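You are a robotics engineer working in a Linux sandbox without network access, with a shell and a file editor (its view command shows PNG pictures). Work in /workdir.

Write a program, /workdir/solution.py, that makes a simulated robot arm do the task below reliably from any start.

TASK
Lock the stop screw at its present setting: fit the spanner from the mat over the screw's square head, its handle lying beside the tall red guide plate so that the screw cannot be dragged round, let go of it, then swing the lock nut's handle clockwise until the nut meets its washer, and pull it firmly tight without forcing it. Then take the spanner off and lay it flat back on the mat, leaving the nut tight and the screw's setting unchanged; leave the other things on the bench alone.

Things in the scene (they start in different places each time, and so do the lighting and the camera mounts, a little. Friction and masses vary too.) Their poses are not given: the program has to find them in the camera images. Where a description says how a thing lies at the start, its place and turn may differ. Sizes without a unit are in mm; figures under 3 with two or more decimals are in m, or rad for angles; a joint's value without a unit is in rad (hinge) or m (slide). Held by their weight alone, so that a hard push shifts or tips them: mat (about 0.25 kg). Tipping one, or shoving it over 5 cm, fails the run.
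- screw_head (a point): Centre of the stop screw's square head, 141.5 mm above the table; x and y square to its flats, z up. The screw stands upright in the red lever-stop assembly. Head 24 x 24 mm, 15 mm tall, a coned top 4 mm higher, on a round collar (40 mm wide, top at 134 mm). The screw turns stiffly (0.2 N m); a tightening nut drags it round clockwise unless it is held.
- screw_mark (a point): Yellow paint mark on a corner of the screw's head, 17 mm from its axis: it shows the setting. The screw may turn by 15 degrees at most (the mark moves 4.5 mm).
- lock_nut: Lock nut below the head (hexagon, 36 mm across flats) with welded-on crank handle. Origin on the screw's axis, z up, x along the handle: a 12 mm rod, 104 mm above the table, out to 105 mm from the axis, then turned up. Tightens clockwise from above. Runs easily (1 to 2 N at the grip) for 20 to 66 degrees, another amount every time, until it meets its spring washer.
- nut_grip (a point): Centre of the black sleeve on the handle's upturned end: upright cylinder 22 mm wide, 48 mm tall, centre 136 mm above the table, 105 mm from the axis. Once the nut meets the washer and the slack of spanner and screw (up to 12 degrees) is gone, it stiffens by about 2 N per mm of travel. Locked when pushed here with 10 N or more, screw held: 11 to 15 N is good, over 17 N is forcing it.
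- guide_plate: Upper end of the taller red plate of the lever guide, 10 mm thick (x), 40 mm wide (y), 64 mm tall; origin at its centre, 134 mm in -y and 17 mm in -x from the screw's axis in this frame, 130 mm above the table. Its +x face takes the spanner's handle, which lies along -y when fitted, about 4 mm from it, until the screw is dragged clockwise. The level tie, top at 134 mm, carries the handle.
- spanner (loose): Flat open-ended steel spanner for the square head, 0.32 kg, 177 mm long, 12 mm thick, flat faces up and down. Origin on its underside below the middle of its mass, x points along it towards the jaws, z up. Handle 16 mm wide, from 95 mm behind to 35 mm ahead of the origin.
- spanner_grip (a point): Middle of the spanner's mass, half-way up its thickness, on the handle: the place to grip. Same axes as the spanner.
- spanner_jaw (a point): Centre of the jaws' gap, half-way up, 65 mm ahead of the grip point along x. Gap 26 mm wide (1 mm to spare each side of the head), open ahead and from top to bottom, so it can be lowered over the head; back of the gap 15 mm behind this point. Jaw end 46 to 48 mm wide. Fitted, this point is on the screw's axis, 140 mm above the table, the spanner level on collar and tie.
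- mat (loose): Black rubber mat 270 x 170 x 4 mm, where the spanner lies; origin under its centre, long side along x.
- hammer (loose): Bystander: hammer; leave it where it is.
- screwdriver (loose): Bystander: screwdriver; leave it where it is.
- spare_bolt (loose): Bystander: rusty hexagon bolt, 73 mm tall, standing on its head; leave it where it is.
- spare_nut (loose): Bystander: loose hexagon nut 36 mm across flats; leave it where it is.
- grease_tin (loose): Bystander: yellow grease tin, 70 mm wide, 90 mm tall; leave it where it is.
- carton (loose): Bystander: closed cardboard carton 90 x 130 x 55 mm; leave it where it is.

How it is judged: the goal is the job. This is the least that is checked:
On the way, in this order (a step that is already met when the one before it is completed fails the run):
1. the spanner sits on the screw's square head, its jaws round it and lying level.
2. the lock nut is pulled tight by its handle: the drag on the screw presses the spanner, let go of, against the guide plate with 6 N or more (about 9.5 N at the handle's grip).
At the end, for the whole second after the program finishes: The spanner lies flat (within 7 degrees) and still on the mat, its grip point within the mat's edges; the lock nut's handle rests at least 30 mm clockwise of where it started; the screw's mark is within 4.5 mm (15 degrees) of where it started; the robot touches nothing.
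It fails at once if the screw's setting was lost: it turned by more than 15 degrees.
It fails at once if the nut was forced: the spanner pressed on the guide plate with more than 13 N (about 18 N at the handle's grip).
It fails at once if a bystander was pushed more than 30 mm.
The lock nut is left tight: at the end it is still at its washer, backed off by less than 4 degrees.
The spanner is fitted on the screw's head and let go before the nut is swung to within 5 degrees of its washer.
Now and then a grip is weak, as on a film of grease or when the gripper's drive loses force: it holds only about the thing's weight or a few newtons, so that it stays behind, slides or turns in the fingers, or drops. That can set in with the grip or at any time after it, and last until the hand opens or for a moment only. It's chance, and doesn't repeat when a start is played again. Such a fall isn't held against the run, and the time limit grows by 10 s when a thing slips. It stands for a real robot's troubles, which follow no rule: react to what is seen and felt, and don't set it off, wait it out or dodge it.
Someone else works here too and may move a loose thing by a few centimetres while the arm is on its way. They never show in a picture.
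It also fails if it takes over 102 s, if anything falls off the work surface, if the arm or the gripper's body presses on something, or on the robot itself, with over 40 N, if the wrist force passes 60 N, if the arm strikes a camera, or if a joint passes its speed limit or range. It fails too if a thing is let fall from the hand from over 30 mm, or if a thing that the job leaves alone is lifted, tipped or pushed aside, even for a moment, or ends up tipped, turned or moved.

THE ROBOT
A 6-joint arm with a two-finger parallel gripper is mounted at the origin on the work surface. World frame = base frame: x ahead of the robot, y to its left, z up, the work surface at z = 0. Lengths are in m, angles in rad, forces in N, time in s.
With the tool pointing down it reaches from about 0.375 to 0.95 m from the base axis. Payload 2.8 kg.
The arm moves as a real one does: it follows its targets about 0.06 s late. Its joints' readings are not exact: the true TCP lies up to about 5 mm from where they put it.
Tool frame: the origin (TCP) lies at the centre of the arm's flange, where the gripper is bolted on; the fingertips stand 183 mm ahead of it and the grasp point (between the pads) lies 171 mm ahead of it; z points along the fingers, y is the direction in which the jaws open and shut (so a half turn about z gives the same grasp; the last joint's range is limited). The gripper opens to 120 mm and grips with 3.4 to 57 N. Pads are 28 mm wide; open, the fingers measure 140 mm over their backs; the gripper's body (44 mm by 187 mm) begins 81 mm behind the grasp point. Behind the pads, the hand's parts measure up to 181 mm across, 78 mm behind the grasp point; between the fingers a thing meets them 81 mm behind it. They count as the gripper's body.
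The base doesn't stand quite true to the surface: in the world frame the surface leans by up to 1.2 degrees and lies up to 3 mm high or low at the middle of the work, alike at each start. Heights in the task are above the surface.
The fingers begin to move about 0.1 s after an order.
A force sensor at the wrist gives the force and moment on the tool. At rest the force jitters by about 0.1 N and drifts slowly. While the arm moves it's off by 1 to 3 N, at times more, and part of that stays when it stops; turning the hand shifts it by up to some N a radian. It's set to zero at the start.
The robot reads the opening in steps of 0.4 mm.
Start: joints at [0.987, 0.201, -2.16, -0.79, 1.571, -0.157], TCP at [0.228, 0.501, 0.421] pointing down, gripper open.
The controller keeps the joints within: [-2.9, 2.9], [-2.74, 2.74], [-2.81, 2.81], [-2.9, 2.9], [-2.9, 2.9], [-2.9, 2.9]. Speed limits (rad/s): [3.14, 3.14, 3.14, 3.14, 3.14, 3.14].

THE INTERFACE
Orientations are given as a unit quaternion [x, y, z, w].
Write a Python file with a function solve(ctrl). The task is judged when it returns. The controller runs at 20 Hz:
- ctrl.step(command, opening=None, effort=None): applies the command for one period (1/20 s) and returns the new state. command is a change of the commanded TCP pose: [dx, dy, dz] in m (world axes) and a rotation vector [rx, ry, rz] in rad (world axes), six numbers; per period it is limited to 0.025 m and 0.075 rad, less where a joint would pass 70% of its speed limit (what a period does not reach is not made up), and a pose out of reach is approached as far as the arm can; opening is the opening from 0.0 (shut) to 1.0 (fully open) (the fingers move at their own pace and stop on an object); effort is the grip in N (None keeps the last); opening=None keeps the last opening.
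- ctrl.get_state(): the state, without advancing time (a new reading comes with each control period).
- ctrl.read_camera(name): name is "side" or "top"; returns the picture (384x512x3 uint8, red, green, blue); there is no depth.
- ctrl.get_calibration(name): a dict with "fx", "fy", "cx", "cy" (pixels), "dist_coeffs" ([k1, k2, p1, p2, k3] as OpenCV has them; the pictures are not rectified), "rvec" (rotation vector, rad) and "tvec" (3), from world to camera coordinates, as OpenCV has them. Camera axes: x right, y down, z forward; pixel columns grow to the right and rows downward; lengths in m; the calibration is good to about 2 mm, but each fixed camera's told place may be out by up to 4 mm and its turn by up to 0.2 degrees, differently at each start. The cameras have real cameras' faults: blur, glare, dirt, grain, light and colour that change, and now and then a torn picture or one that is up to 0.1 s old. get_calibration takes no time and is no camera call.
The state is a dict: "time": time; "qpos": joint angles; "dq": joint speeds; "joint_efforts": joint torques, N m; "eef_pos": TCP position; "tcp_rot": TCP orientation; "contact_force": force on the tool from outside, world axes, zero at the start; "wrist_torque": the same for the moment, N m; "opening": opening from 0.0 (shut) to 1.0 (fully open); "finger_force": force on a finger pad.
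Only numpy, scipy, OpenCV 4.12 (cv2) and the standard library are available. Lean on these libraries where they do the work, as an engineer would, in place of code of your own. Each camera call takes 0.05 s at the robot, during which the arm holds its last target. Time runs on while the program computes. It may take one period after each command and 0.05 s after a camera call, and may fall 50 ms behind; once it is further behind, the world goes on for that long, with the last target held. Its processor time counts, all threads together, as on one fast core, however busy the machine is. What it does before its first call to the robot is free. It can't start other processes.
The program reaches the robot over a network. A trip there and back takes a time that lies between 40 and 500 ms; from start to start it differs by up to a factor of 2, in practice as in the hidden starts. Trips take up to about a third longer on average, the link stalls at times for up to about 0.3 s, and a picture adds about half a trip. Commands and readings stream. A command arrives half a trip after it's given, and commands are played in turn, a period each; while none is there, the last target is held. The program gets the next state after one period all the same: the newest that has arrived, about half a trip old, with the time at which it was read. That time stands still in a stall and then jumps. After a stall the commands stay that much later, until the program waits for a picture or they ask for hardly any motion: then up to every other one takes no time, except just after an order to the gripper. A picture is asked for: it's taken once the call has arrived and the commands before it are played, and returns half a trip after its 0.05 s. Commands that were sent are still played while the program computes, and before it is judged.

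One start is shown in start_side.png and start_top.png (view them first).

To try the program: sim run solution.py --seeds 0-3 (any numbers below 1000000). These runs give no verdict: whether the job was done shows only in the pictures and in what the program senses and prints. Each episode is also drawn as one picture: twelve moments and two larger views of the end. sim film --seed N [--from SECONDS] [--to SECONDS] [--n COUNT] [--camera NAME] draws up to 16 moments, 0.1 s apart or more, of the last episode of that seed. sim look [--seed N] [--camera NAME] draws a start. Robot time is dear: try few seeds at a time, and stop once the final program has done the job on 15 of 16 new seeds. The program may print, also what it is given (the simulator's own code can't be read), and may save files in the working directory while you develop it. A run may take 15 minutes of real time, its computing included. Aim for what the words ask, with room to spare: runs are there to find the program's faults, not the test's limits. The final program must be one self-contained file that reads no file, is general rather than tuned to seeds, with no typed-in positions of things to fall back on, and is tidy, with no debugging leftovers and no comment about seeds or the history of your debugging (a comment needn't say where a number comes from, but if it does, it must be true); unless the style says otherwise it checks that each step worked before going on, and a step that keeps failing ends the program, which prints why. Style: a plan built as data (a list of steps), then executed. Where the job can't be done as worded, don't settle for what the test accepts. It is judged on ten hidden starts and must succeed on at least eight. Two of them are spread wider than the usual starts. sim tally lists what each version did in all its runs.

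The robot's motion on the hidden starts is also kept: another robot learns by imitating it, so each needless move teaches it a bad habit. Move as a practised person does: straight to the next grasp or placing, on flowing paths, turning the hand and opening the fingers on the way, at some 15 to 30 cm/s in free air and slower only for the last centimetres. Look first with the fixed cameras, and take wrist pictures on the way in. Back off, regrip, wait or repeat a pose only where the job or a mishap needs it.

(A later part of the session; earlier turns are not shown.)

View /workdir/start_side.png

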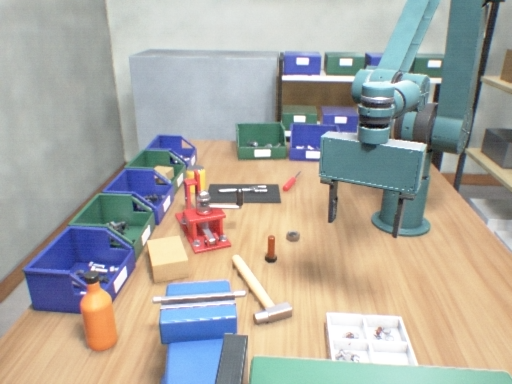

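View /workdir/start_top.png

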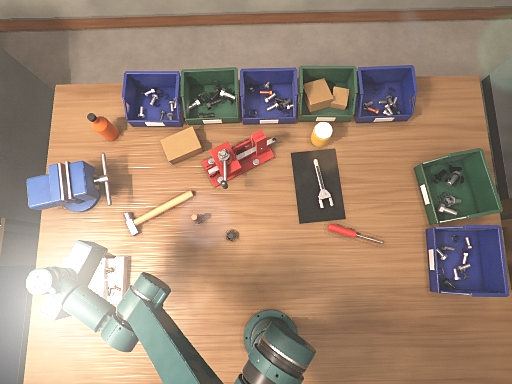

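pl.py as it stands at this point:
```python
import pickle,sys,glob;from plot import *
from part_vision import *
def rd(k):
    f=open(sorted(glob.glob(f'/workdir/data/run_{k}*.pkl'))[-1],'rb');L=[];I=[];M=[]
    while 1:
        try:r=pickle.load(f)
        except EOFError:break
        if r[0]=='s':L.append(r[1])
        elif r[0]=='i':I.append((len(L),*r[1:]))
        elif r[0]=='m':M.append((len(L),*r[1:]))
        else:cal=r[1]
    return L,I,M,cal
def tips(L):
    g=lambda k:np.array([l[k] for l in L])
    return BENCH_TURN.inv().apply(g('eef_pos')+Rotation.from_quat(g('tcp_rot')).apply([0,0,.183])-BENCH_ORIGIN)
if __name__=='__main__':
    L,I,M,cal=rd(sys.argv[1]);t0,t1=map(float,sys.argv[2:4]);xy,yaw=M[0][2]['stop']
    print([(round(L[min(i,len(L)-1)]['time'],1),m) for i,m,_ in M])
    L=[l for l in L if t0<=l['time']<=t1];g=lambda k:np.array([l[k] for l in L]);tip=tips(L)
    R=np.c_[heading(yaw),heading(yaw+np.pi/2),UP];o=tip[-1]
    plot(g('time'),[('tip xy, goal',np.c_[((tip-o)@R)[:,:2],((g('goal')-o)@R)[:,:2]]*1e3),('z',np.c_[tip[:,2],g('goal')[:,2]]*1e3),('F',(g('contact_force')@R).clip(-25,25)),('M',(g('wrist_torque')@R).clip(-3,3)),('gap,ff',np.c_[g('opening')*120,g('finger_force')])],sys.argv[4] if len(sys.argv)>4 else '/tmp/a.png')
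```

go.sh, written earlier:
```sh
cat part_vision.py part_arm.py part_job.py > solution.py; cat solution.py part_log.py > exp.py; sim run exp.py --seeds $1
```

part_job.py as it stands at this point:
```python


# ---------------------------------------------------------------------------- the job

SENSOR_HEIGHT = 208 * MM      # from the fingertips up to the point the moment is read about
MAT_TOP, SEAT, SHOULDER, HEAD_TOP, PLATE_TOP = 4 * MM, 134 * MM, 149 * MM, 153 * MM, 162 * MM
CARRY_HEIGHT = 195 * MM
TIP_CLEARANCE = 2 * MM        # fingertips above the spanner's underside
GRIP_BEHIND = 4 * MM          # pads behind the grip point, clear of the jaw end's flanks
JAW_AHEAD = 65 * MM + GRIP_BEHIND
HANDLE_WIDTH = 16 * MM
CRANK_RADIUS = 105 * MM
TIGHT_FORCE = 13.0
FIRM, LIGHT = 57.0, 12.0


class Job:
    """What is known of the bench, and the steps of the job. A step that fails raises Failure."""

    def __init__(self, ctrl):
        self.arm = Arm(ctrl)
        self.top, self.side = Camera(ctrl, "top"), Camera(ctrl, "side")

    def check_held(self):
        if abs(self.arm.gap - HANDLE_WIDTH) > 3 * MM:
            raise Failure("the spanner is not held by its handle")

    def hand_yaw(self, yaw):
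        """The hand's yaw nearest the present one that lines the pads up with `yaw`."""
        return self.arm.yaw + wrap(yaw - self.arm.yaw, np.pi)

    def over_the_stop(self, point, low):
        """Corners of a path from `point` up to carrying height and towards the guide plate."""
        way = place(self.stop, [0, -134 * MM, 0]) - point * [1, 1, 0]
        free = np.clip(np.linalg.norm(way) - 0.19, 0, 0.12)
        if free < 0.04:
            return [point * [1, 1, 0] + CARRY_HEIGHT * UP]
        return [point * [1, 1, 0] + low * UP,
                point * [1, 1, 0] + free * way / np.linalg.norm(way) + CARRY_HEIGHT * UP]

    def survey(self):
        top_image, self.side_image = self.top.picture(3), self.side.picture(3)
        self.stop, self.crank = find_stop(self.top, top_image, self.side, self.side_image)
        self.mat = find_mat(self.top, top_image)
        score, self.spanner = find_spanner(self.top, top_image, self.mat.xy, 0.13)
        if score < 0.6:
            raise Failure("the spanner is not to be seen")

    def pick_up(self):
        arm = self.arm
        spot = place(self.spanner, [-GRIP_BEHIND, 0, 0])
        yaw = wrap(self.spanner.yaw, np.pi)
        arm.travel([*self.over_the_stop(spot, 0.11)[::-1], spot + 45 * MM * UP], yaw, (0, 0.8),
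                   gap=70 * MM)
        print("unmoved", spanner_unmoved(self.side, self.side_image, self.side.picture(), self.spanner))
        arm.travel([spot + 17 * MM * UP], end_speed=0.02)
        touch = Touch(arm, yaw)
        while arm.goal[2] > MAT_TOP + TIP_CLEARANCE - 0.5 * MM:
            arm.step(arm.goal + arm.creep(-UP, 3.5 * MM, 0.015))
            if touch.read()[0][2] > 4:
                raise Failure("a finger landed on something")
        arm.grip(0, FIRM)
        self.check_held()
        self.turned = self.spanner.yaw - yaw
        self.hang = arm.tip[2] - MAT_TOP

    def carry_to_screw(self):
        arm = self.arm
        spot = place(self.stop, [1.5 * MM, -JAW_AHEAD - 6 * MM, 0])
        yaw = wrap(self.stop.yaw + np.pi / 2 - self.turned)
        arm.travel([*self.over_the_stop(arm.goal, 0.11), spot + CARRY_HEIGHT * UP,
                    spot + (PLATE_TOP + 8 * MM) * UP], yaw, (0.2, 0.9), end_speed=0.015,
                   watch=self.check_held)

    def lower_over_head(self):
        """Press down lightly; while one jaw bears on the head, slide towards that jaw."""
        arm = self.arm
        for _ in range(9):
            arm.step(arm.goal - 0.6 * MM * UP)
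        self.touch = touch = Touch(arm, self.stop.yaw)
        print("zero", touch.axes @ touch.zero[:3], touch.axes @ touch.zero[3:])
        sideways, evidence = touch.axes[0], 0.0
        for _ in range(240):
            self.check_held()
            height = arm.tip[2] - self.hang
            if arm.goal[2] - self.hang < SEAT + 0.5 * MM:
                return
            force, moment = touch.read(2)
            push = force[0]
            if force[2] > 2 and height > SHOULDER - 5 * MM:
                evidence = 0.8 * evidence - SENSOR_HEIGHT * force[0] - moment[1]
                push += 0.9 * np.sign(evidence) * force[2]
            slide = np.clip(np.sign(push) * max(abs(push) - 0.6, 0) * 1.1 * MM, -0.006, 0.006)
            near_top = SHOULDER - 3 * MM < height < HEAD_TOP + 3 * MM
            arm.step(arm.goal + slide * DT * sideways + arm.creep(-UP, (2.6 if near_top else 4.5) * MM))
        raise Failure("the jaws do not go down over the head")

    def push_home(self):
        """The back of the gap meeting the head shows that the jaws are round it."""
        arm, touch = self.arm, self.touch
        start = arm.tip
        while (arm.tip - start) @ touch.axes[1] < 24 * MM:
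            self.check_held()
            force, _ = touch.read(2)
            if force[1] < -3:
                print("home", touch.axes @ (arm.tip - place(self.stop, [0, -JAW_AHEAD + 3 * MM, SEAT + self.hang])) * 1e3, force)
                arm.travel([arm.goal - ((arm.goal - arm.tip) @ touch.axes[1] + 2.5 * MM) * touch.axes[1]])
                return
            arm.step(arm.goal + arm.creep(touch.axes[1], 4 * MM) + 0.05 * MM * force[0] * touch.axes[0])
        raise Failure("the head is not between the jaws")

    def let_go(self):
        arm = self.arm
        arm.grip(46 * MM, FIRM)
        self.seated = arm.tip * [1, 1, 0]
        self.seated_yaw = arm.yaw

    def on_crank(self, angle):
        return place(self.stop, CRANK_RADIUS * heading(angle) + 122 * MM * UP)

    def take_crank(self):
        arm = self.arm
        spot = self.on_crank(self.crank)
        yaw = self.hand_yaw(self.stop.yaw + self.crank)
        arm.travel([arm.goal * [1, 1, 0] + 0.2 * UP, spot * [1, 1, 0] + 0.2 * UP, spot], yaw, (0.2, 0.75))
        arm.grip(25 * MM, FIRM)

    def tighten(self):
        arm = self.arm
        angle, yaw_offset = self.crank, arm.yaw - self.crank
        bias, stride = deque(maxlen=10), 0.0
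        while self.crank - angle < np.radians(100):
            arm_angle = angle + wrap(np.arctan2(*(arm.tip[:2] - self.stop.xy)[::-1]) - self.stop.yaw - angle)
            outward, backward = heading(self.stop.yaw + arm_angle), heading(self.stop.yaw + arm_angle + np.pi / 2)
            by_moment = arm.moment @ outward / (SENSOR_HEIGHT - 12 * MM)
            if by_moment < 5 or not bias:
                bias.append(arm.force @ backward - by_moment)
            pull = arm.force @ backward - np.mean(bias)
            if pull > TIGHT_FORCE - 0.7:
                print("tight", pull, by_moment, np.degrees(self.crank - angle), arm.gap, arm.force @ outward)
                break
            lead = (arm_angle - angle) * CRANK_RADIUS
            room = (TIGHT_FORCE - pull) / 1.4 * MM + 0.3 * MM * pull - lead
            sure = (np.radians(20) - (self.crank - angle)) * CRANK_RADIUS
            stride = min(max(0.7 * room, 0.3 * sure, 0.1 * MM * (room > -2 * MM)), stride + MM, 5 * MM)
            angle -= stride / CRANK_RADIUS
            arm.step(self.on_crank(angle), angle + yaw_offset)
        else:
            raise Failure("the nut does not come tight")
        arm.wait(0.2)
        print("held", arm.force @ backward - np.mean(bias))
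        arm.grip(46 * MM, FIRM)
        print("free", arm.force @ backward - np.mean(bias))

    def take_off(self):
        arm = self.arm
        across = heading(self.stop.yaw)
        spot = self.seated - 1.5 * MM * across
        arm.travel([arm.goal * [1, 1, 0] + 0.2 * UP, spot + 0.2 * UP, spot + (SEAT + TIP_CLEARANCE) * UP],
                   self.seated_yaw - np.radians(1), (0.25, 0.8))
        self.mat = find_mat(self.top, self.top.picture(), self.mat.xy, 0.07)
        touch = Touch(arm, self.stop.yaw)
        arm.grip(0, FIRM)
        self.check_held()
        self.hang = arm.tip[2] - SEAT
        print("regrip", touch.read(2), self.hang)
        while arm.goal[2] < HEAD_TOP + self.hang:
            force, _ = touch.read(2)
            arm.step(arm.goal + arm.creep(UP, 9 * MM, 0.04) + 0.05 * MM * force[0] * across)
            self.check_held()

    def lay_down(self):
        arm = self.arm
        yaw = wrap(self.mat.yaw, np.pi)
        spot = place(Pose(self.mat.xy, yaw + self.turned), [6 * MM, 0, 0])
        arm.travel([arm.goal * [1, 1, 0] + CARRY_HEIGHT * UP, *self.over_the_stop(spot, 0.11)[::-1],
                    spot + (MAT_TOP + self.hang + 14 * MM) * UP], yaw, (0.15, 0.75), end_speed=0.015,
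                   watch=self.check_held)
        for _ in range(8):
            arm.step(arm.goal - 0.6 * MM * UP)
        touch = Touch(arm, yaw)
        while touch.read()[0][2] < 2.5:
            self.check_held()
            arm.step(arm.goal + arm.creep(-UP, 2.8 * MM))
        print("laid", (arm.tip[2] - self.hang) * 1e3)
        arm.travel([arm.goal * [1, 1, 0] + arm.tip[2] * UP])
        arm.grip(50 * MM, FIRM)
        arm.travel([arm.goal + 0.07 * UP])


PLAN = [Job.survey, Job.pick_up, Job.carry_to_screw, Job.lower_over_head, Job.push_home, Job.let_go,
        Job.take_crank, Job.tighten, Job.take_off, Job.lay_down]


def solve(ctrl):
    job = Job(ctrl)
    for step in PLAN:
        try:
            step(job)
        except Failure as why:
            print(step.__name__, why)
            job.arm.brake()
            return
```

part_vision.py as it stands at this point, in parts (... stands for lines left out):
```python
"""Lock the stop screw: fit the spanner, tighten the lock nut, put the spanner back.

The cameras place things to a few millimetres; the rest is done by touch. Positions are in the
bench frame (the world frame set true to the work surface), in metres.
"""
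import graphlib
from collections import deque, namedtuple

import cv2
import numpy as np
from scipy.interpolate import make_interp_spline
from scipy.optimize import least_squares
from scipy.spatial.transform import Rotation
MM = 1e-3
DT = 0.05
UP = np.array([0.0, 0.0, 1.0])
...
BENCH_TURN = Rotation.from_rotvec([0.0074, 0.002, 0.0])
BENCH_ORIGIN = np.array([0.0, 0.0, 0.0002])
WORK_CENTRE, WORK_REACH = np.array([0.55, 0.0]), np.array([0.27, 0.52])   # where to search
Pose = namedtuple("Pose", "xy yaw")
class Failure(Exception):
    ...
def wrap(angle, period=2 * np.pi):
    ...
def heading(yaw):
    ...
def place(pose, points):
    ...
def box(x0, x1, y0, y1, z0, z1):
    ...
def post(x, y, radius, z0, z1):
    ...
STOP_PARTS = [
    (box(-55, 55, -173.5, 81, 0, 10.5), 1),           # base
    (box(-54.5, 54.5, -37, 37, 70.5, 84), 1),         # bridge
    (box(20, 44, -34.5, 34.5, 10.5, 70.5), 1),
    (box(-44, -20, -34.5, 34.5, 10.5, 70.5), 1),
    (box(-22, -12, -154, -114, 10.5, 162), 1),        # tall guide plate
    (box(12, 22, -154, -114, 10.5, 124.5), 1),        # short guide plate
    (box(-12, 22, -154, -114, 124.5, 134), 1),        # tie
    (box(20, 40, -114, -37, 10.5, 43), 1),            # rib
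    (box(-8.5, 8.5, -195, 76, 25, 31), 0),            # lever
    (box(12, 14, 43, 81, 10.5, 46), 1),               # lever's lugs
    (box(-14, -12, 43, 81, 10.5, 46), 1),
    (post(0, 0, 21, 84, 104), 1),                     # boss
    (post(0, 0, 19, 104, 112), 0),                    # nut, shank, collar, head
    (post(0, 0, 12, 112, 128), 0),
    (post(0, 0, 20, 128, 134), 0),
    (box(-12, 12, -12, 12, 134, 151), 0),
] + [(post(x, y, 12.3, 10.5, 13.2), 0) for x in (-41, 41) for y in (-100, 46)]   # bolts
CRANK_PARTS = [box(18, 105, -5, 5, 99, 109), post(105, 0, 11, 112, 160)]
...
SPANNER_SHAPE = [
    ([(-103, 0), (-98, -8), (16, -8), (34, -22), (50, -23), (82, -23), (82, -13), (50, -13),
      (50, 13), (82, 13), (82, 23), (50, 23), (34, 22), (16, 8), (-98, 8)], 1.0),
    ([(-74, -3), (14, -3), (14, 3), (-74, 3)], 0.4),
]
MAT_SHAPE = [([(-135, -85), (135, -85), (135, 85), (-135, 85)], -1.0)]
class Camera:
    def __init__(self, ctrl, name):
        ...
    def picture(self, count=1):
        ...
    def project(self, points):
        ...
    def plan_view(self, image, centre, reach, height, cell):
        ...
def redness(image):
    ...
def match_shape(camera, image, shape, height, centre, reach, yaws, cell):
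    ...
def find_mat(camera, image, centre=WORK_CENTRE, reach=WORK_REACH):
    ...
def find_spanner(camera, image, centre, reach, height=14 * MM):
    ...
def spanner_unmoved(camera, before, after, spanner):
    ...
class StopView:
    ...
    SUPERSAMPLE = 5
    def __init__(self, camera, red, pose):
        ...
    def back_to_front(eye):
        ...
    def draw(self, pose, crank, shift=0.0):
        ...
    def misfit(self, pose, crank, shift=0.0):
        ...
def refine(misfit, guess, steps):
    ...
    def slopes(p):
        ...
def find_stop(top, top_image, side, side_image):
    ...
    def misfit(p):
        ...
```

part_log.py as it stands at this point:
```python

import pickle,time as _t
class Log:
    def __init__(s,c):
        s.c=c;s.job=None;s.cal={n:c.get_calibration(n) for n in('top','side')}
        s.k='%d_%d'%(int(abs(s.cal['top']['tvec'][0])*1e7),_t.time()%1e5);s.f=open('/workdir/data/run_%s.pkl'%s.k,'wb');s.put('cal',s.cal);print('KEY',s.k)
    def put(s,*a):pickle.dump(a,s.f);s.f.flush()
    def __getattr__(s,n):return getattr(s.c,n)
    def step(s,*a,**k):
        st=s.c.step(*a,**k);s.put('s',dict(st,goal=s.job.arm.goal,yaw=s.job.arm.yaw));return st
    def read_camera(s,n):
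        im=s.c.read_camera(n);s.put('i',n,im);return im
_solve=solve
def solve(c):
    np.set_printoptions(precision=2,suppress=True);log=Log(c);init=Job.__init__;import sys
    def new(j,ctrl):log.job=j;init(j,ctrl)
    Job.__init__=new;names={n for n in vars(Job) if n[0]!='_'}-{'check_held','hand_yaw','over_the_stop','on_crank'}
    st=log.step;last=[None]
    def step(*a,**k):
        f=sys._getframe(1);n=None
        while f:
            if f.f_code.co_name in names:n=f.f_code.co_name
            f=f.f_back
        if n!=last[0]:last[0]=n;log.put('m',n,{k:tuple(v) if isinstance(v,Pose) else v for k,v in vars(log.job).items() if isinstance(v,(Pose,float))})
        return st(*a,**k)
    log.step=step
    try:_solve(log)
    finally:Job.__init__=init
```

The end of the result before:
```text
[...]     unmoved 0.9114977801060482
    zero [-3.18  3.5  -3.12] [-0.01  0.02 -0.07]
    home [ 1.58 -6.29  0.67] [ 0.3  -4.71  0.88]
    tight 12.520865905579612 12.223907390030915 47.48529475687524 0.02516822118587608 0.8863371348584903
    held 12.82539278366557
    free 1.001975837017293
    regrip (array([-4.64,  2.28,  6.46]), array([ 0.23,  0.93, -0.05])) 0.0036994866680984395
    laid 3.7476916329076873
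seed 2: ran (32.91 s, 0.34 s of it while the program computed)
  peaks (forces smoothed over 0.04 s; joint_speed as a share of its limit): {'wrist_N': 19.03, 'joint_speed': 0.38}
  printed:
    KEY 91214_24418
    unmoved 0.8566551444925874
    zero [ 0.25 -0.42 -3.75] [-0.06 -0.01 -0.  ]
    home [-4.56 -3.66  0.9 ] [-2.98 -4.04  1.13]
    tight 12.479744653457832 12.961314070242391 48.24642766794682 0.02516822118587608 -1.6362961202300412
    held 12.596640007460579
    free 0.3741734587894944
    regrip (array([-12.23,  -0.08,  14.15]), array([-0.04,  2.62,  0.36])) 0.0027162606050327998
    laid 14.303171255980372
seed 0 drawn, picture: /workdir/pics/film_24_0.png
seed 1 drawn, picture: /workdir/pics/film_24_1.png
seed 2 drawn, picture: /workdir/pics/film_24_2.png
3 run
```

```bash
cd /workdir; python3 pl.py 18144_ 9 31 /tmp/a.png; python3 pl.py 91214_ 10.5 33 /tmp/b.png
```

View /tmp/a.png

View /tmp/b.png

View /workdir/pics/film_24_2.png

```text
[(1.5, 'pick_up'), (7.5, 'carry_to_screw'), (10.0, 'lower_over_head'), (13.4, 'push_home'), (14.2, 'let_go'), (14.6, 'take_crank'), (16.5, 'tighten'), (19.7, 'take_off'), (23.8, 'lay_down')]
[(2.0, 'pick_up'), (8.8, 'carry_to_screw'), (11.2, 'lower_over_head'), (15.9, 'push_home'), (16.7, 'let_go'), (17.2, 'take_crank'), (19.4, 'tighten'), (23.8, 'take_off'), (26.9, 'lay_down')]
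```

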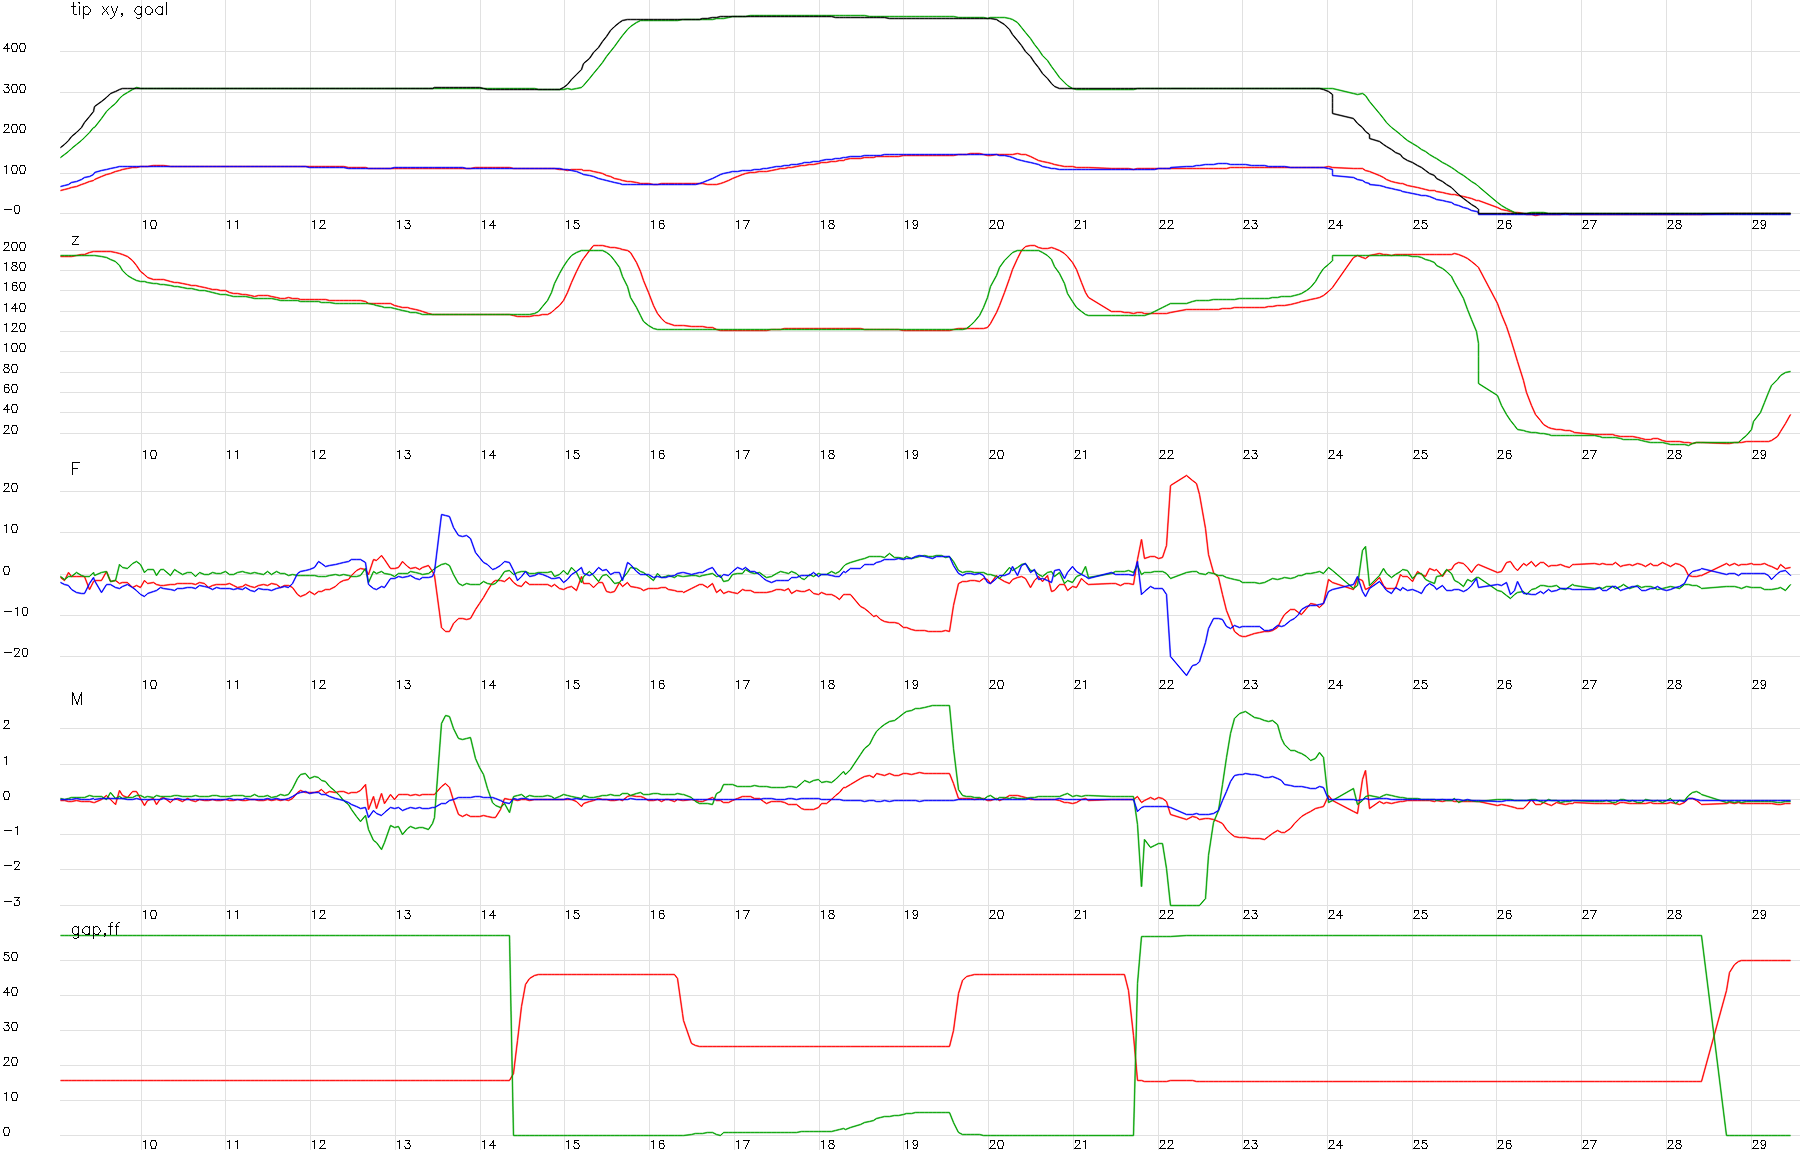

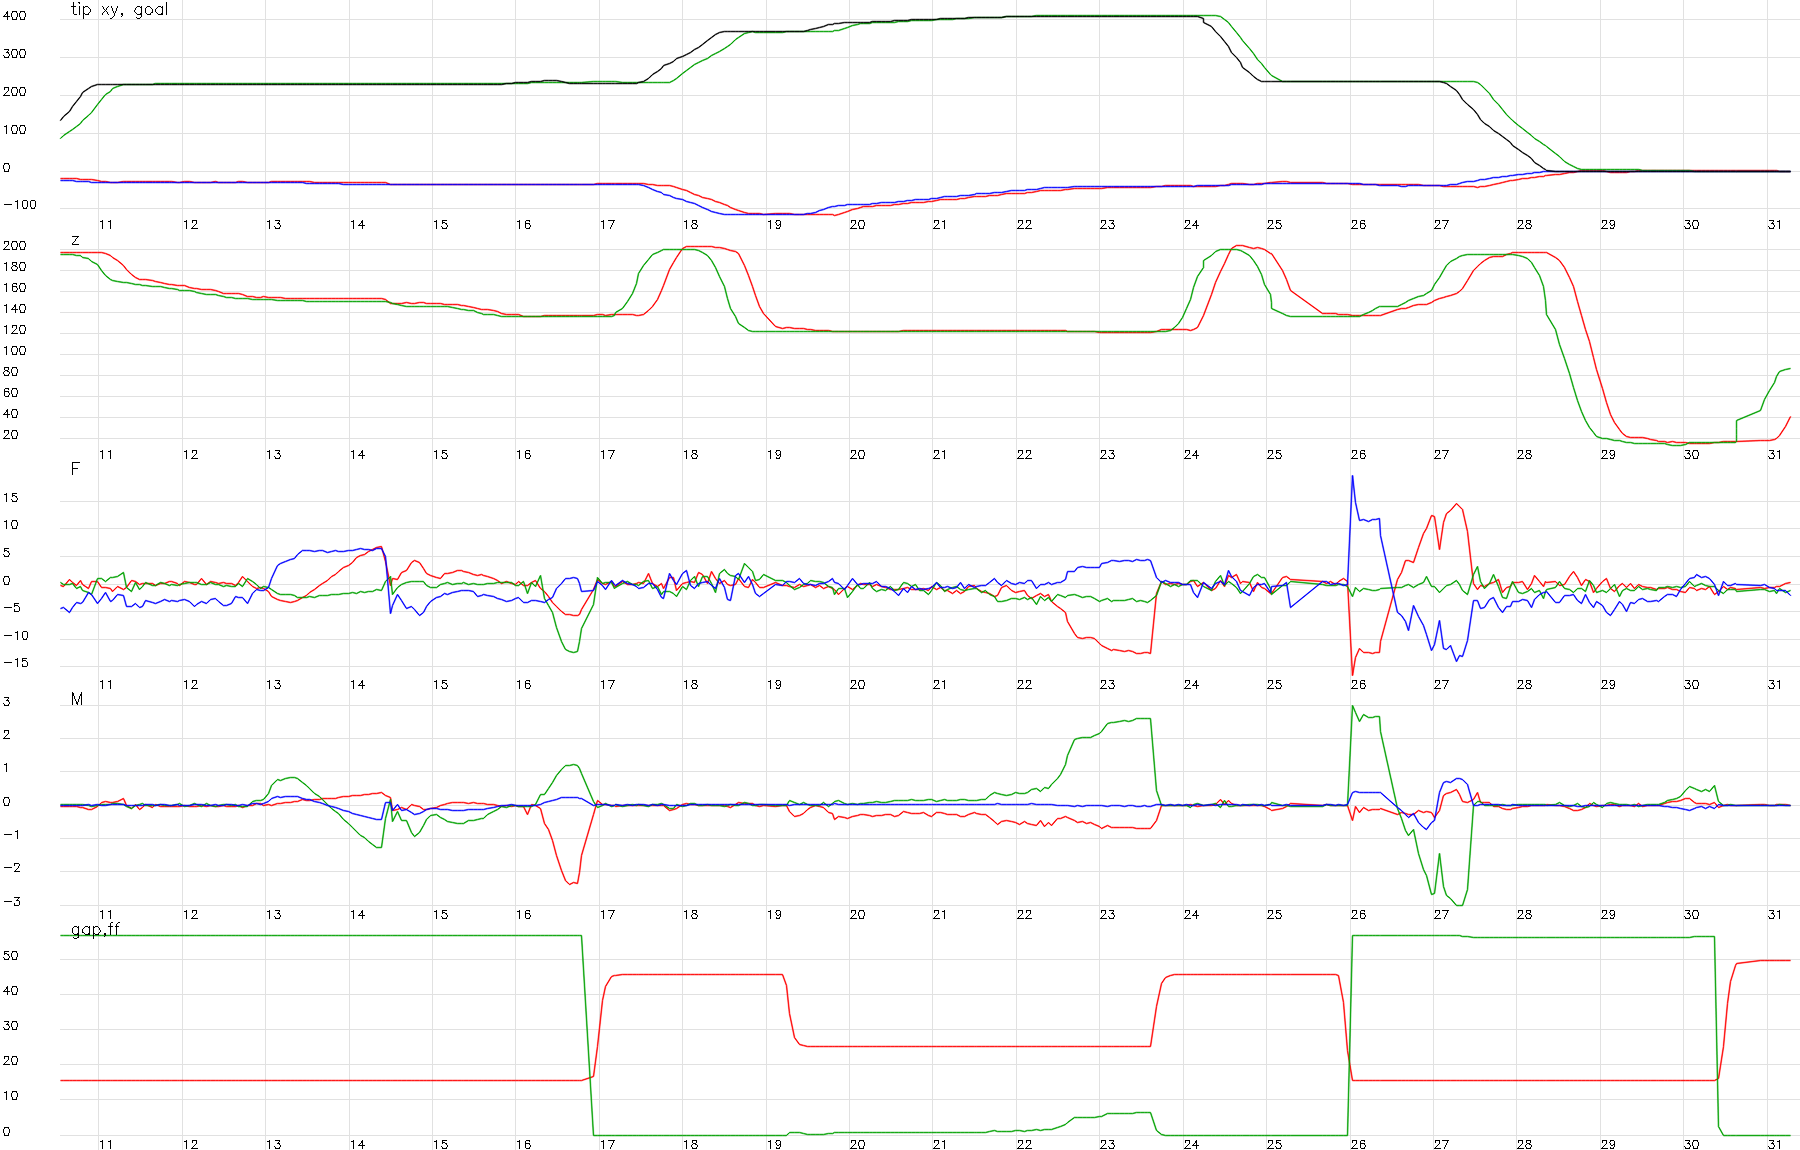

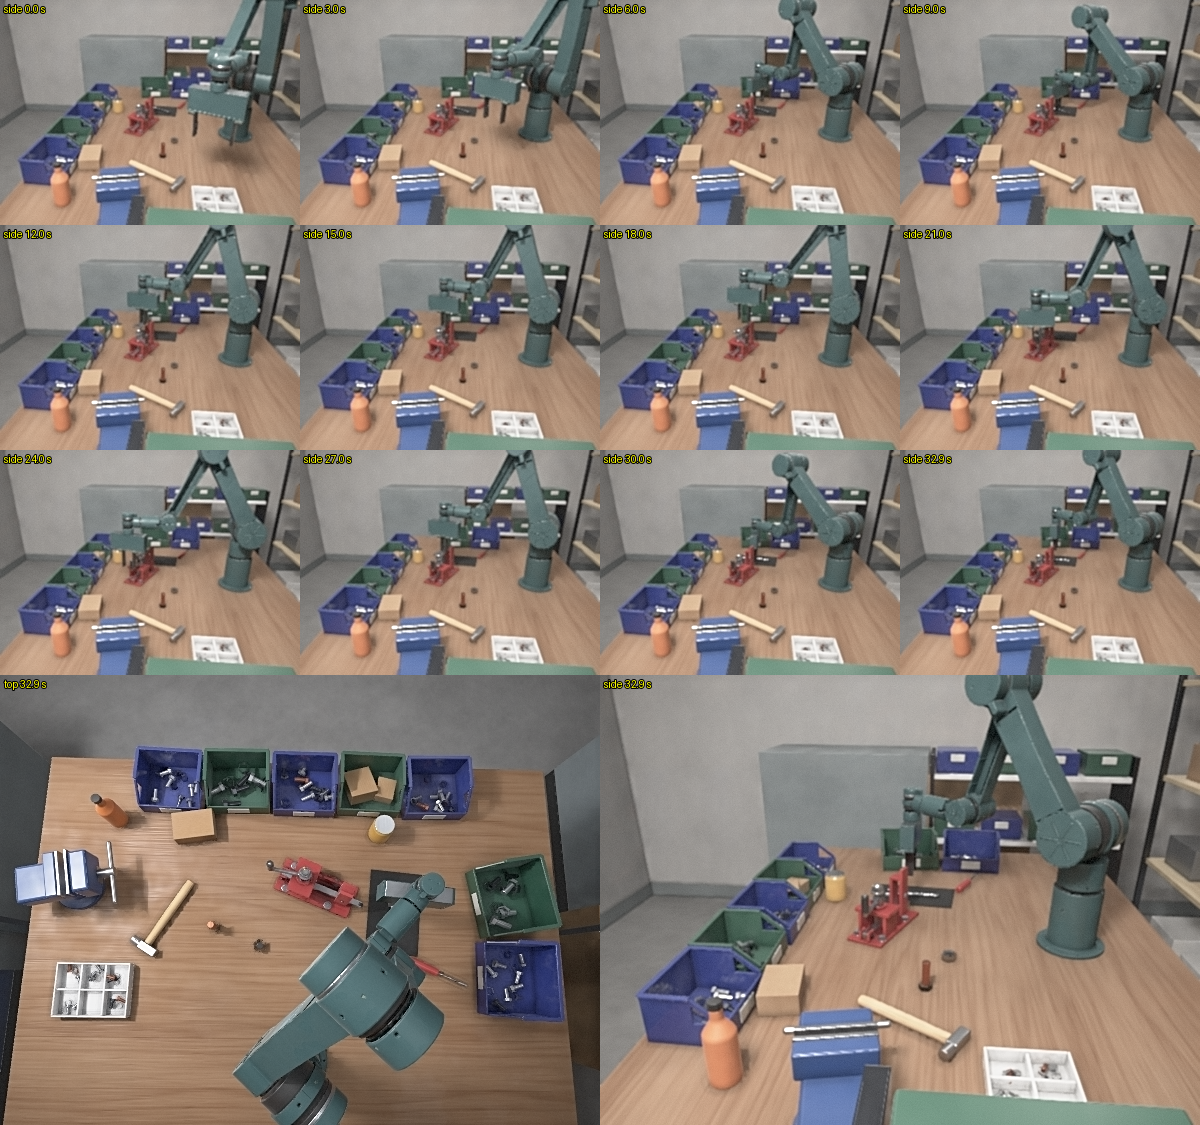

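```bash
cd /workdir; python3 - <<'E'
from pl import *
np.set_printoptions(precision=2,suppress=True,linewidth=160)
for k in('18144_','214879_','91214_'):
    L,I,M,cal=rd(k);m={n:i for i,n,_ in M};a,b=m['tighten'],m['take_off']
    print(k,np.array([l['finger_force'] for l in L[a:b:4]])*2)
    xy,yaw=M[0][2]['stop'];R=np.c_[heading(yaw),heading(yaw+np.pi/2),UP];T=tips(L)
    print(' rel',(T[m['take_crank']-1]-[*xy,0])@R*1e3,'regrip',np.array([(T[i]-[*xy,0])@R*1e3 for i in range(b+20,m['lay_down'],3)]).T)
E
cat > part_job.py <<'E'


# ---------------------------------------------------------------------------- the job

SENSOR_HEIGHT = 208 * MM      # from the fingertips up to the point the moment is read about
MAT_TOP, SEAT, SHOULDER, HEAD_TOP, PLATE_TOP = 4 * MM, 134 * MM, 149 * MM, 153 * MM, 162 * MM
CARRY_HEIGHT = 195 * MM
TIP_CLEARANCE = 2 * MM        # fingertips above the spanner's underside
GRIP_BEHIND = 4 * MM          # pads behind the grip point, clear of the jaw end's flanks
JAW_AHEAD = 65 * MM + GRIP_BEHIND
HANDLE_WIDTH = 16 * MM
CRANK_RADIUS = 105 * MM
TIGHT_FORCE = 13.0
FIRM, LIGHT = 57.0, 8.0       # grips, N
WIDE, NARROW = 70 * MM, 46 * MM


def level(point, height):
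    return np.array([point[0], point[1], height])


def beyond(value, margin):
    """What is left of `value` outside +-`margin`."""
    return value - np.clip(value, -margin, margin)


class Job:
    """What is known of the bench, and the steps of the job.

    A step that fails raises Failure and leaves `where` saying where the spanner now is.
    """

    def __init__(self, ctrl):
        self.arm = Arm(ctrl)
        self.top, self.side = Camera(ctrl, "top"), Camera(ctrl, "side")
        self.where, self.tight = "unseen", False

    def check_held(self):
        if self.arm.gap < HANDLE_WIDTH - 5 * MM:
            self.where, self.lost_at = "lost", self.arm.tip
            raise Failure("the spanner has slipped out of the fingers")

    def hand_yaw(self, yaw):
        """The hand's yaw nearest the present one that lines the pads up with `yaw`."""
        return self.arm.yaw + wrap(yaw - self.arm.yaw, np.pi)

    def climb_from(self, point):
        """Corners of a path from `point` up to carrying height, leaning towards the stop."""
        way = place(self.stop, [0, -134 * MM, 0]) - level(point, 0)
        room = min(np.linalg.norm(way) - 0.19, 0.12)
        if room < 0.04 or point[2] > 0.1:
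            return [level(point, CARRY_HEIGHT)]
        return [level(point, 0.11), level(point + room * way / np.linalg.norm(way), CARRY_HEIGHT)]

    def survey(self):
        top_image, self.side_image = self.top.picture(3), self.side.picture(3)
        self.stop, self.crank = find_stop(self.top, top_image, self.side, self.side_image)
        self.mat = find_mat(self.top, top_image)
        score, self.spanner = find_spanner(self.top, top_image, self.mat.xy, 0.13)
        if score < 0.6:
            raise Failure("the spanner is not to be seen")
        self.where, self.support = "mat", MAT_TOP

    def look_again(self):
        arm = self.arm
        bearing = min(np.arctan2(self.lost_at[1], self.lost_at[0]) + 0.7, 1.1)
        arm.travel([level(arm.goal, max(arm.goal[2], CARRY_HEIGHT)), level(0.5 * heading(bearing), 0.22)], gap=WIDE)
        top_image, self.side_image = self.top.picture(3), self.side.picture(3)
        score, self.spanner = find_spanner(self.top, top_image, self.lost_at[:2], 0.2)
        print("again", score, self.spanner)
        if score < 0.6:
            raise Failure("the spanner is not to be seen")
        self.where, self.support = "mat", MAT_TOP

    def reach(self):
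        arm = self.arm
        spot = place(self.spanner, [-GRIP_BEHIND, 0, self.support])
        arm.travel([*self.climb_from(spot)[::-1], spot + 40 * MM * UP], wrap(self.spanner.yaw, np.pi),
                   (0, 0.8), gap=WIDE)
        same = spanner_unmoved(self.side, self.side_image, self.side.picture(), self.spanner)
        print("unmoved", same)
        if same < 0.7:
            self.where, self.lost_at = "lost", spot
            raise Failure("the spanner has been moved")

    def grasp(self):
        arm = self.arm
        arm.travel([level(arm.goal, self.support + 14 * MM)], end_speed=0.015)
        touch = Touch(arm, arm.yaw)
        self.where, self.lost_at = "lost", arm.goal
        while arm.goal[2] > self.support + TIP_CLEARANCE - 0.5 * MM:
            arm.step(arm.goal + arm.creep(-UP, 3.5 * MM, 0.015))
            if touch.read()[0][2] > 5:
                raise Failure("a finger has landed on something")
        arm.grip(0, FIRM)
        if abs(arm.gap - HANDLE_WIDTH) > 1.5 * MM:
            arm.grip(WIDE, FIRM)
            raise Failure("the fingers have not closed on the handle")
        self.where, self.hang = "hand", arm.tip[2] - self.support
        self.turned = self.spanner.yaw - arm.yaw

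    def carry_to_screw(self):
        arm = self.arm
        spot = place(self.stop, [1.5 * MM, -JAW_AHEAD - 11 * MM, PLATE_TOP + 8 * MM])
        arm.travel([*self.climb_from(arm.goal), level(spot, CARRY_HEIGHT), spot],
                   wrap(self.stop.yaw + np.pi / 2 - self.turned), (0.2, 0.9), end_speed=0.015,
                   watch=self.check_held)
        for _ in range(9):
            arm.step(arm.goal - 0.6 * MM * UP)
        self.touch = Touch(arm, self.stop.yaw)
        self.where, self.seated = "screw", Pose(arm.goal[:2], arm.yaw)

    def lower_over_head(self):
        """Press down lightly; while one jaw bears on the head, slide towards that jaw."""
        arm, touch = self.arm, self.touch
        evidence, trail, loosened = 0.0, deque(maxlen=30), False
        for _ in range(240):
            self.check_held()
            height = arm.tip[2] - self.hang
            floor = SEAT + self.hang + MM
            if height < SEAT + 4 * MM and arm.goal[2] < floor + 0.1 * MM:
                return
            force, moment = touch.read(2)
            push = force[0]
            if force[2] > 2 and height > SHOULDER - 6 * MM:
                evidence = 0.8 * evidence - SENSOR_HEIGHT * force[0] - moment[1]
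                on_plate = moment[0] < SENSOR_HEIGHT * force[1] - 20 * MM * force[2]
                push += force[2] * (1.0 if on_plate else np.sign(evidence))
            trail.append(arm.tip)
            if len(trail) == trail.maxlen and np.ptp(trail, axis=0).max() < 0.7 * MM:
                if loosened:
                    break
                # A spanner that has tilted in the fingers rights itself in a light grip.
                print("loosen", height)
                arm.step(arm.goal, effort=LIGHT)
                trail.clear()
                loosened = True
            slide = np.clip(beyond(push, 0.6) * 0.06 * MM, -0.35 * MM, 0.35 * MM)
            lead = 2.6 * MM if SHOULDER - 3 * MM < height < HEAD_TOP + 3 * MM else 4.2 * MM
            goal = arm.goal + slide * touch.axes[0] + arm.creep(-UP, lead)
            arm.step(level(goal, max(goal[2], floor)))
        raise Failure("the jaws do not go down over the head")

    def push_home(self):
        """The back of the gap meeting the head shows that the jaws are round it."""
        arm, touch = self.arm, self.touch
        across, ahead, _ = touch.axes
        start = arm.tip
        arm.step(arm.goal, effort=FIRM)
        for _ in range(100):
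            self.check_held()
            force, moment = touch.read(2)
            if -force[1] > 3 + 0.8 * max(abs(force[0]), abs(force[2])):
                print("home", touch.axes @ (arm.tip - place(self.stop, [0, -JAW_AHEAD + 3 * MM, SEAT + self.hang])) * 1e3, force, moment)
                arm.travel([arm.goal - ((arm.goal - arm.tip) @ ahead + 2.5 * MM) * ahead])
                self.seated = Pose(arm.goal[:2], arm.yaw)
                return
            if (arm.tip - start) @ ahead > 26 * MM:
                break
            give = 0.04 * MM * (beyond(force[0], 0.6) * across + max(force[2] - 2, 0) * 0.5 * UP)
            arm.step(arm.goal + give + arm.creep(ahead, 4.5 * MM))
        raise Failure("the head is not between the jaws")

    def let_go(self):
        arm = self.arm
        arm.grip(NARROW, FIRM)
        if arm.gap < NARROW - 5 * MM:
            raise Failure("the fingers do not open")
        self.where = "fitted"

    def on_crank(self, angle):
        return place(self.stop, CRANK_RADIUS * heading(angle) + 122 * MM * UP)

    def take_crank(self):
        arm = self.arm
        spot = self.on_crank(self.crank)
        arm.travel([level(arm.goal, CARRY_HEIGHT), level(spot, CARRY_HEIGHT), spot],
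                   self.hand_yaw(self.stop.yaw + self.crank), (0.2, 0.75))
        arm.grip(25 * MM, FIRM)

    def tighten(self):
        arm = self.arm
        angle, yaw_offset = self.crank, arm.yaw - self.crank
        bias, stride = deque(maxlen=10), 0.0
        while self.crank - angle < np.radians(100):
            arm_angle = angle + wrap(np.arctan2(*(arm.tip[:2] - self.stop.xy)[::-1]) - self.stop.yaw - angle)
            outward, backward = heading(self.stop.yaw + arm_angle), heading(self.stop.yaw + arm_angle + np.pi / 2)
            by_moment = arm.moment @ outward / (SENSOR_HEIGHT - 12 * MM)
            if by_moment < 5 or not bias:
                bias.append(arm.force @ backward - by_moment)
            pull = arm.force @ backward - np.mean(bias)
            if pull > TIGHT_FORCE - 0.5:
                print("tight", np.array([pull, by_moment, 2 * arm.state["finger_force"], np.degrees(self.crank - angle), arm.force @ outward]))
                break
            lead = (arm_angle - angle) * CRANK_RADIUS
            room = (TIGHT_FORCE + 0.5 - pull) / 1.4 * MM + 0.3 * MM * pull - lead
            sure = (np.radians(20) - (self.crank - angle)) * CRANK_RADIUS
            stride = min(max(0.7 * room, 0.3 * sure, 0.1 * MM * (room > -2 * MM)), stride + MM, 5 * MM)
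            angle -= stride / CRANK_RADIUS
            arm.step(self.on_crank(angle), angle + yaw_offset)
        else:
            raise Failure("the nut does not come tight")
        arm.wait(0.2)
        print("held", arm.force @ backward - np.mean(bias), 2 * arm.state["finger_force"])
        arm.grip(NARROW, FIRM)
        self.tight = True
        self.seated = Pose(self.seated.xy - 2 * MM * heading(self.stop.yaw)[:2], self.seated.yaw - np.radians(1.7))

    def return_to_spanner(self):
        arm = self.arm
        spot = level(self.seated.xy, SEAT + TIP_CLEARANCE)
        arm.travel([level(arm.goal, CARRY_HEIGHT), level(spot, CARRY_HEIGHT), spot], self.seated.yaw, (0.25, 0.8))
        self.mat = find_mat(self.top, self.top.picture(), self.mat.xy, 0.07)

    def regrip(self):
        arm = self.arm
        arm.step(level(self.seated.xy, SEAT + TIP_CLEARANCE), gap=NARROW)
        arm.wait(0.15)
        self.touch = touch = Touch(arm, self.stop.yaw)
        arm.grip(0, LIGHT)
        self.check_held()
        print("regrip", touch.read(2), arm.gap)
        self.hang = arm.tip[2] - SEAT

    def draw_off(self):
        """Slide the spanner back off the head while lifting: lifted straight, it would jam."""
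        arm, touch = self.arm, self.touch
        across, ahead, _ = touch.axes
        start = arm.tip
        arm.step(arm.goal, effort=FIRM)
        for _ in range(160):
            self.check_held()
            if arm.tip[2] - self.hang > SHOULDER:
                self.where = "hand"
                return
            force, moment = touch.read(2)
            drawn = np.clip((start - arm.goal) @ ahead / (24 * MM), 0, 1)
            slope = np.pi / 2 * (0.1 + 0.9 * drawn ** 3)
            way = np.sin(slope) * UP - np.cos(slope) * ahead
            arm.step(arm.goal + arm.creep(way, 5.5 * MM, 0.03) + 0.04 * MM * beyond(force[0], 0.6) * across,
                     arm.yaw + 0.002 * beyond(moment[2] + JAW_AHEAD * force[0] * 0, 0.1))
        raise Failure("the spanner does not come off the head")

    def lay_down(self):
        arm = self.arm
        yaw = wrap(self.mat.yaw, np.pi)
        spot = place(Pose(self.mat.xy, yaw + self.turned), [6 * MM, 0, MAT_TOP + self.hang])
        arm.travel([*self.climb_from(arm.goal), *self.climb_from(spot)[::-1], spot + 16 * MM * UP],
                   yaw, (0.15, 0.75), end_speed=0.015, watch=self.check_held)
        for _ in range(8):
            arm.step(arm.goal - 0.7 * MM * UP)
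        touch = Touch(arm, yaw)
        while touch.read(2)[0][2] < 2.2:
            self.check_held()
            arm.step(arm.goal + arm.creep(-UP, 3.2 * MM))
        print("laid", (arm.tip[2] - self.hang) * 1e3)
        arm.step(level(arm.goal, arm.tip[2]))
        arm.grip(NARROW, FIRM)
        self.where, self.lost_at = "mat" if self.tight else "lost", spot

    def withdraw(self):
        self.arm.travel([self.arm.goal + 0.07 * UP])


FETCH = [Job.reach, Job.grasp]
FIT = [Job.carry_to_screw, Job.lower_over_head, Job.push_home, Job.let_go]
LOCK = [Job.take_crank, Job.tighten]
TAKE_OFF = [Job.regrip, Job.draw_off, Job.lay_down]
PUT_BACK = [Job.return_to_spanner, *TAKE_OFF, Job.withdraw]

# What is left to do, by where the spanner is and whether the nut is tight.
PLANS = {
    ("unseen", False): [Job.survey, *FETCH, *FIT, *LOCK, *PUT_BACK],
    ("mat", False): [*FETCH, *FIT, *LOCK, *PUT_BACK],
    ("screw", False): [Job.let_go, *TAKE_OFF],
    ("lost", False): [Job.look_again],
    ("lost", True): [Job.look_again],
    ("mat", True): [],
}


def solve(ctrl):
    job, failures = Job(ctrl), Counter()
    while plan := PLANS.get((job.where, job.tight)):
        for step in plan:
            try:
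                step(job)
            except Failure as why:
                job.arm.brake()
                failures[step] += 1
                print(f"{step.__name__}: {why}")
                if failures[step] == 3:
                    return
                break
E
sed -i 's/import deque, namedtuple/import Counter, deque, namedtuple/' part_vision.py; sed -i "s/'over_the_stop'/'climb_from'/" part_log.py; bash go.sh 2-7
```

```text
18144_ [ 0.68  1.26  1.43  1.32  1.28  1.23  1.2   1.98  2.12  3.33  7.32 10.07 11.29 12.6  12.91 12.96]
 rel [ -3.55 -74.64 135.16] regrip [[  9.47   1.85   0.73  -1.46  -3.18  -4.16  -3.15  -3.16  -3.31  -3.31  -3.37  -3.23  -2.53  -0.65  -0.5   -0.57  -0.19  -0.77  -0.86]
 [-19.5  -58.69 -75.65 -75.63 -75.19 -75.06 -74.94 -74.95 -74.92 -74.92 -74.74 -74.73 -74.73 -74.78 -74.77 -74.77 -74.54 -74.27 -73.65]
 [202.28 196.3  180.84 153.15 139.49 137.89 138.17 138.17 138.29 138.29 141.92 142.11 142.2  143.27 143.31 143.26 144.66 145.63 148.79]]
214879_ [ 1.18  1.21  1.34  1.17  1.23  1.31  1.28  1.21  2.02  2.14  2.54  6.12  9.43 10.76 11.48 11.8   0.35]
 rel [  1.94 -73.98 137.04] regrip [[ -0.32   2.84   4.92   3.64   2.39   1.54   0.77   0.8    0.79   0.12   0.06]
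 [ -3.24 -47.56 -71.41 -72.78 -73.32 -74.05 -74.42 -74.4  -74.4  -74.5  -74.67]
 [201.99 200.18 183.05 154.83 138.86 138.4  137.72 137.7  137.71 141.7  146.56]]
91214_ [ 1.01  0.1   1.44  1.32  1.17  1.19  1.19  1.22  1.21  1.21  1.22  1.21  2.2   2.32  2.92  3.36  7.2   9.88 10.78 12.22 12.58 12.69]
 rel [ -1.74 -68.87 138.41] regrip [[ -3.54  -1.07  -0.18  -0.3   -1.39  -1.91  -4.3   -4.3   -4.3   -4.31  -5.39  -5.83]
 [  4.72 -31.87 -52.37 -68.14 -68.42 -68.53 -68.48 -68.48 -68.48 -68.48 -69.   -68.46]
 [201.13 199.79 195.52 161.19 138.72 138.19 136.71 136.72 136.71 136.72 143.66 147.26]]
seed 2: ran (36.35 s, 0.37 s of it while the program computed)
  peaks (forces smoothed over 0.04 s; joint_speed as a share of its limit): {'wrist_N': 15.11, 'joint_speed': 0.38}
  printed:
    KEY 91214_24579
    unmoved 0.8587299172437418
    home [-4.82 -3.41  1.57] [-3.61 -6.41  2.59] [-1.2   0.74  0.13]
    tight [12.54 13.06 12.12 48.69 -3.38]
    held 12.750019330758871 12.621551156044006
    regrip (array([-2.45, -0.21,  1.21]), array([-0.01,  0.46, -0.03])) 0.01604930046635576
    draw_off: the spanner does not come off the head
seed 3: ran (32.77 s, 0.34 s of it while the program computed)
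  peaks (forces smoothed over 0.04 s; joint_speed as a share of its limit): {'wrist_N': 16.98, 'joint_speed': 0.53}
  printed:
    KEY 167492_24579
    unmoved 0.9341765947067365
    home [ 1.12 -4.57  1.88] [-0.26 -4.14  1.07] [-0.81  0.12  0.02]
    tight [12.94 13.07 12.11 42.46 -0.99]
    held 13.633986522871453 13.317121267318726
    regrip (array([-4.75, -0.44,  3.24]), array([-0. ,  1.2,  0.1])) 0.01604930046635576
    draw_off: the spanner does not come off the head
seed 4: ran (31.45 s, 0.33 s of it while the program computed)
  peaks (forces smoothed over 0.04 s; joint_speed as a share of its limit): {'wrist_N': 14.94, 'joint_speed': 0.37}
  printed:
    KEY 127729_24580
    unmoved 0.866618896524504
    home [ 1.16 -6.17  2.  ] [ 3.   -6.81  2.62] [-1.31 -0.63 -0.32]
    tight [12.57 13.01 12.25 46.19 -0.68]
    held 13.056214985305694 12.757163643836975
    regrip (array([-2.89, -0.52,  3.29]), array([-0.1 ,  0.71, -0.03])) 0.01604930046635576
    draw_off: the spanner does not come off the head
seed 5: ran (33.34 s, 0.33 s of it while the program computed)
  peaks (forces smoothed over 0.04 s; joint_speed as a share of its limit): {'wrist_N': 16.09, 'joint_speed': 0.3}
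  printed:
    KEY 81461_24580
    unmoved 0.9354434930134495
    home [ 1.94 -3.42  1.79] [-2.22 -6.26  2.73] [-1.13  0.37  0.03]
    tight [12.64 13.4  12.56 36.65  0.24]
    held 12.852381949290102 12.905677556991577
    regrip (array([-0.55, -1.06,  0.91]), array([-0.19,  0.15, -0.14])) 0.01604930046635576
    draw_off: the spanner does not come off the head
seed 6: ran (37.5 s, 0.35 s of it while the program computed)
  peaks (forces smoothed over 0.04 s; joint_speed as a share of its limit): {'wrist_N': 13.88, 'joint_speed': 0.52}
  printed:
    KEY 81176_24604
    unmoved 0.9340216483555647
    home [ 3.64 -4.34  3.1 ] [-1.11 -5.07  2.33] [-1.03  0.22  0.01]
    tight [12.53 13.3  12.19 38.68 -7.8 ]
    held 12.197754609710367 12.369149923324585
    regrip (array([-1.44, -0.13,  0.36]), array([-0.06,  0.27, -0.05])) 0.01604930046635576
    draw_off: the spanner does not come off the head
seed 7: ran (33.92 s, 0.34 s of it while the program computed)
  peaks (forces smoothed over 0.04 s; joint_speed as a share of its limit): {'wrist_N': 14.1, 'joint_speed': 0.37}
  printed:
    KEY 111527_24606
    unmoved 0.9135684041849492
    home [ 1.45 -2.45  1.74] [-0.5  -5.32  0.19] [-1.03  0.13  0.08]
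    tight [12.78 13.74 12.78 68.94 -1.07]
    held 13.280568126826608 13.22643756866455
    regrip (array([-2.31, -0.04,  1.49]), array([ 0.03,  0.5 , -0.07])) 0.01604930046635576
    draw_off: the spanner does not come off the head
seed 2 drawn, picture: /workdir/pics/film_30_2.png
seed 3 drawn, picture: /workdir/pics/film_30_3.png
seed 4 drawn, picture: /workdir/pics/film_30_4.png
seed 5 drawn, picture: /workdir/pics/film_30_5.png
seed 6 drawn, picture: /workdir/pics/film_30_6.png
seed 7 drawn, picture: /workdir/pics/film_30_7.png
6 run
```

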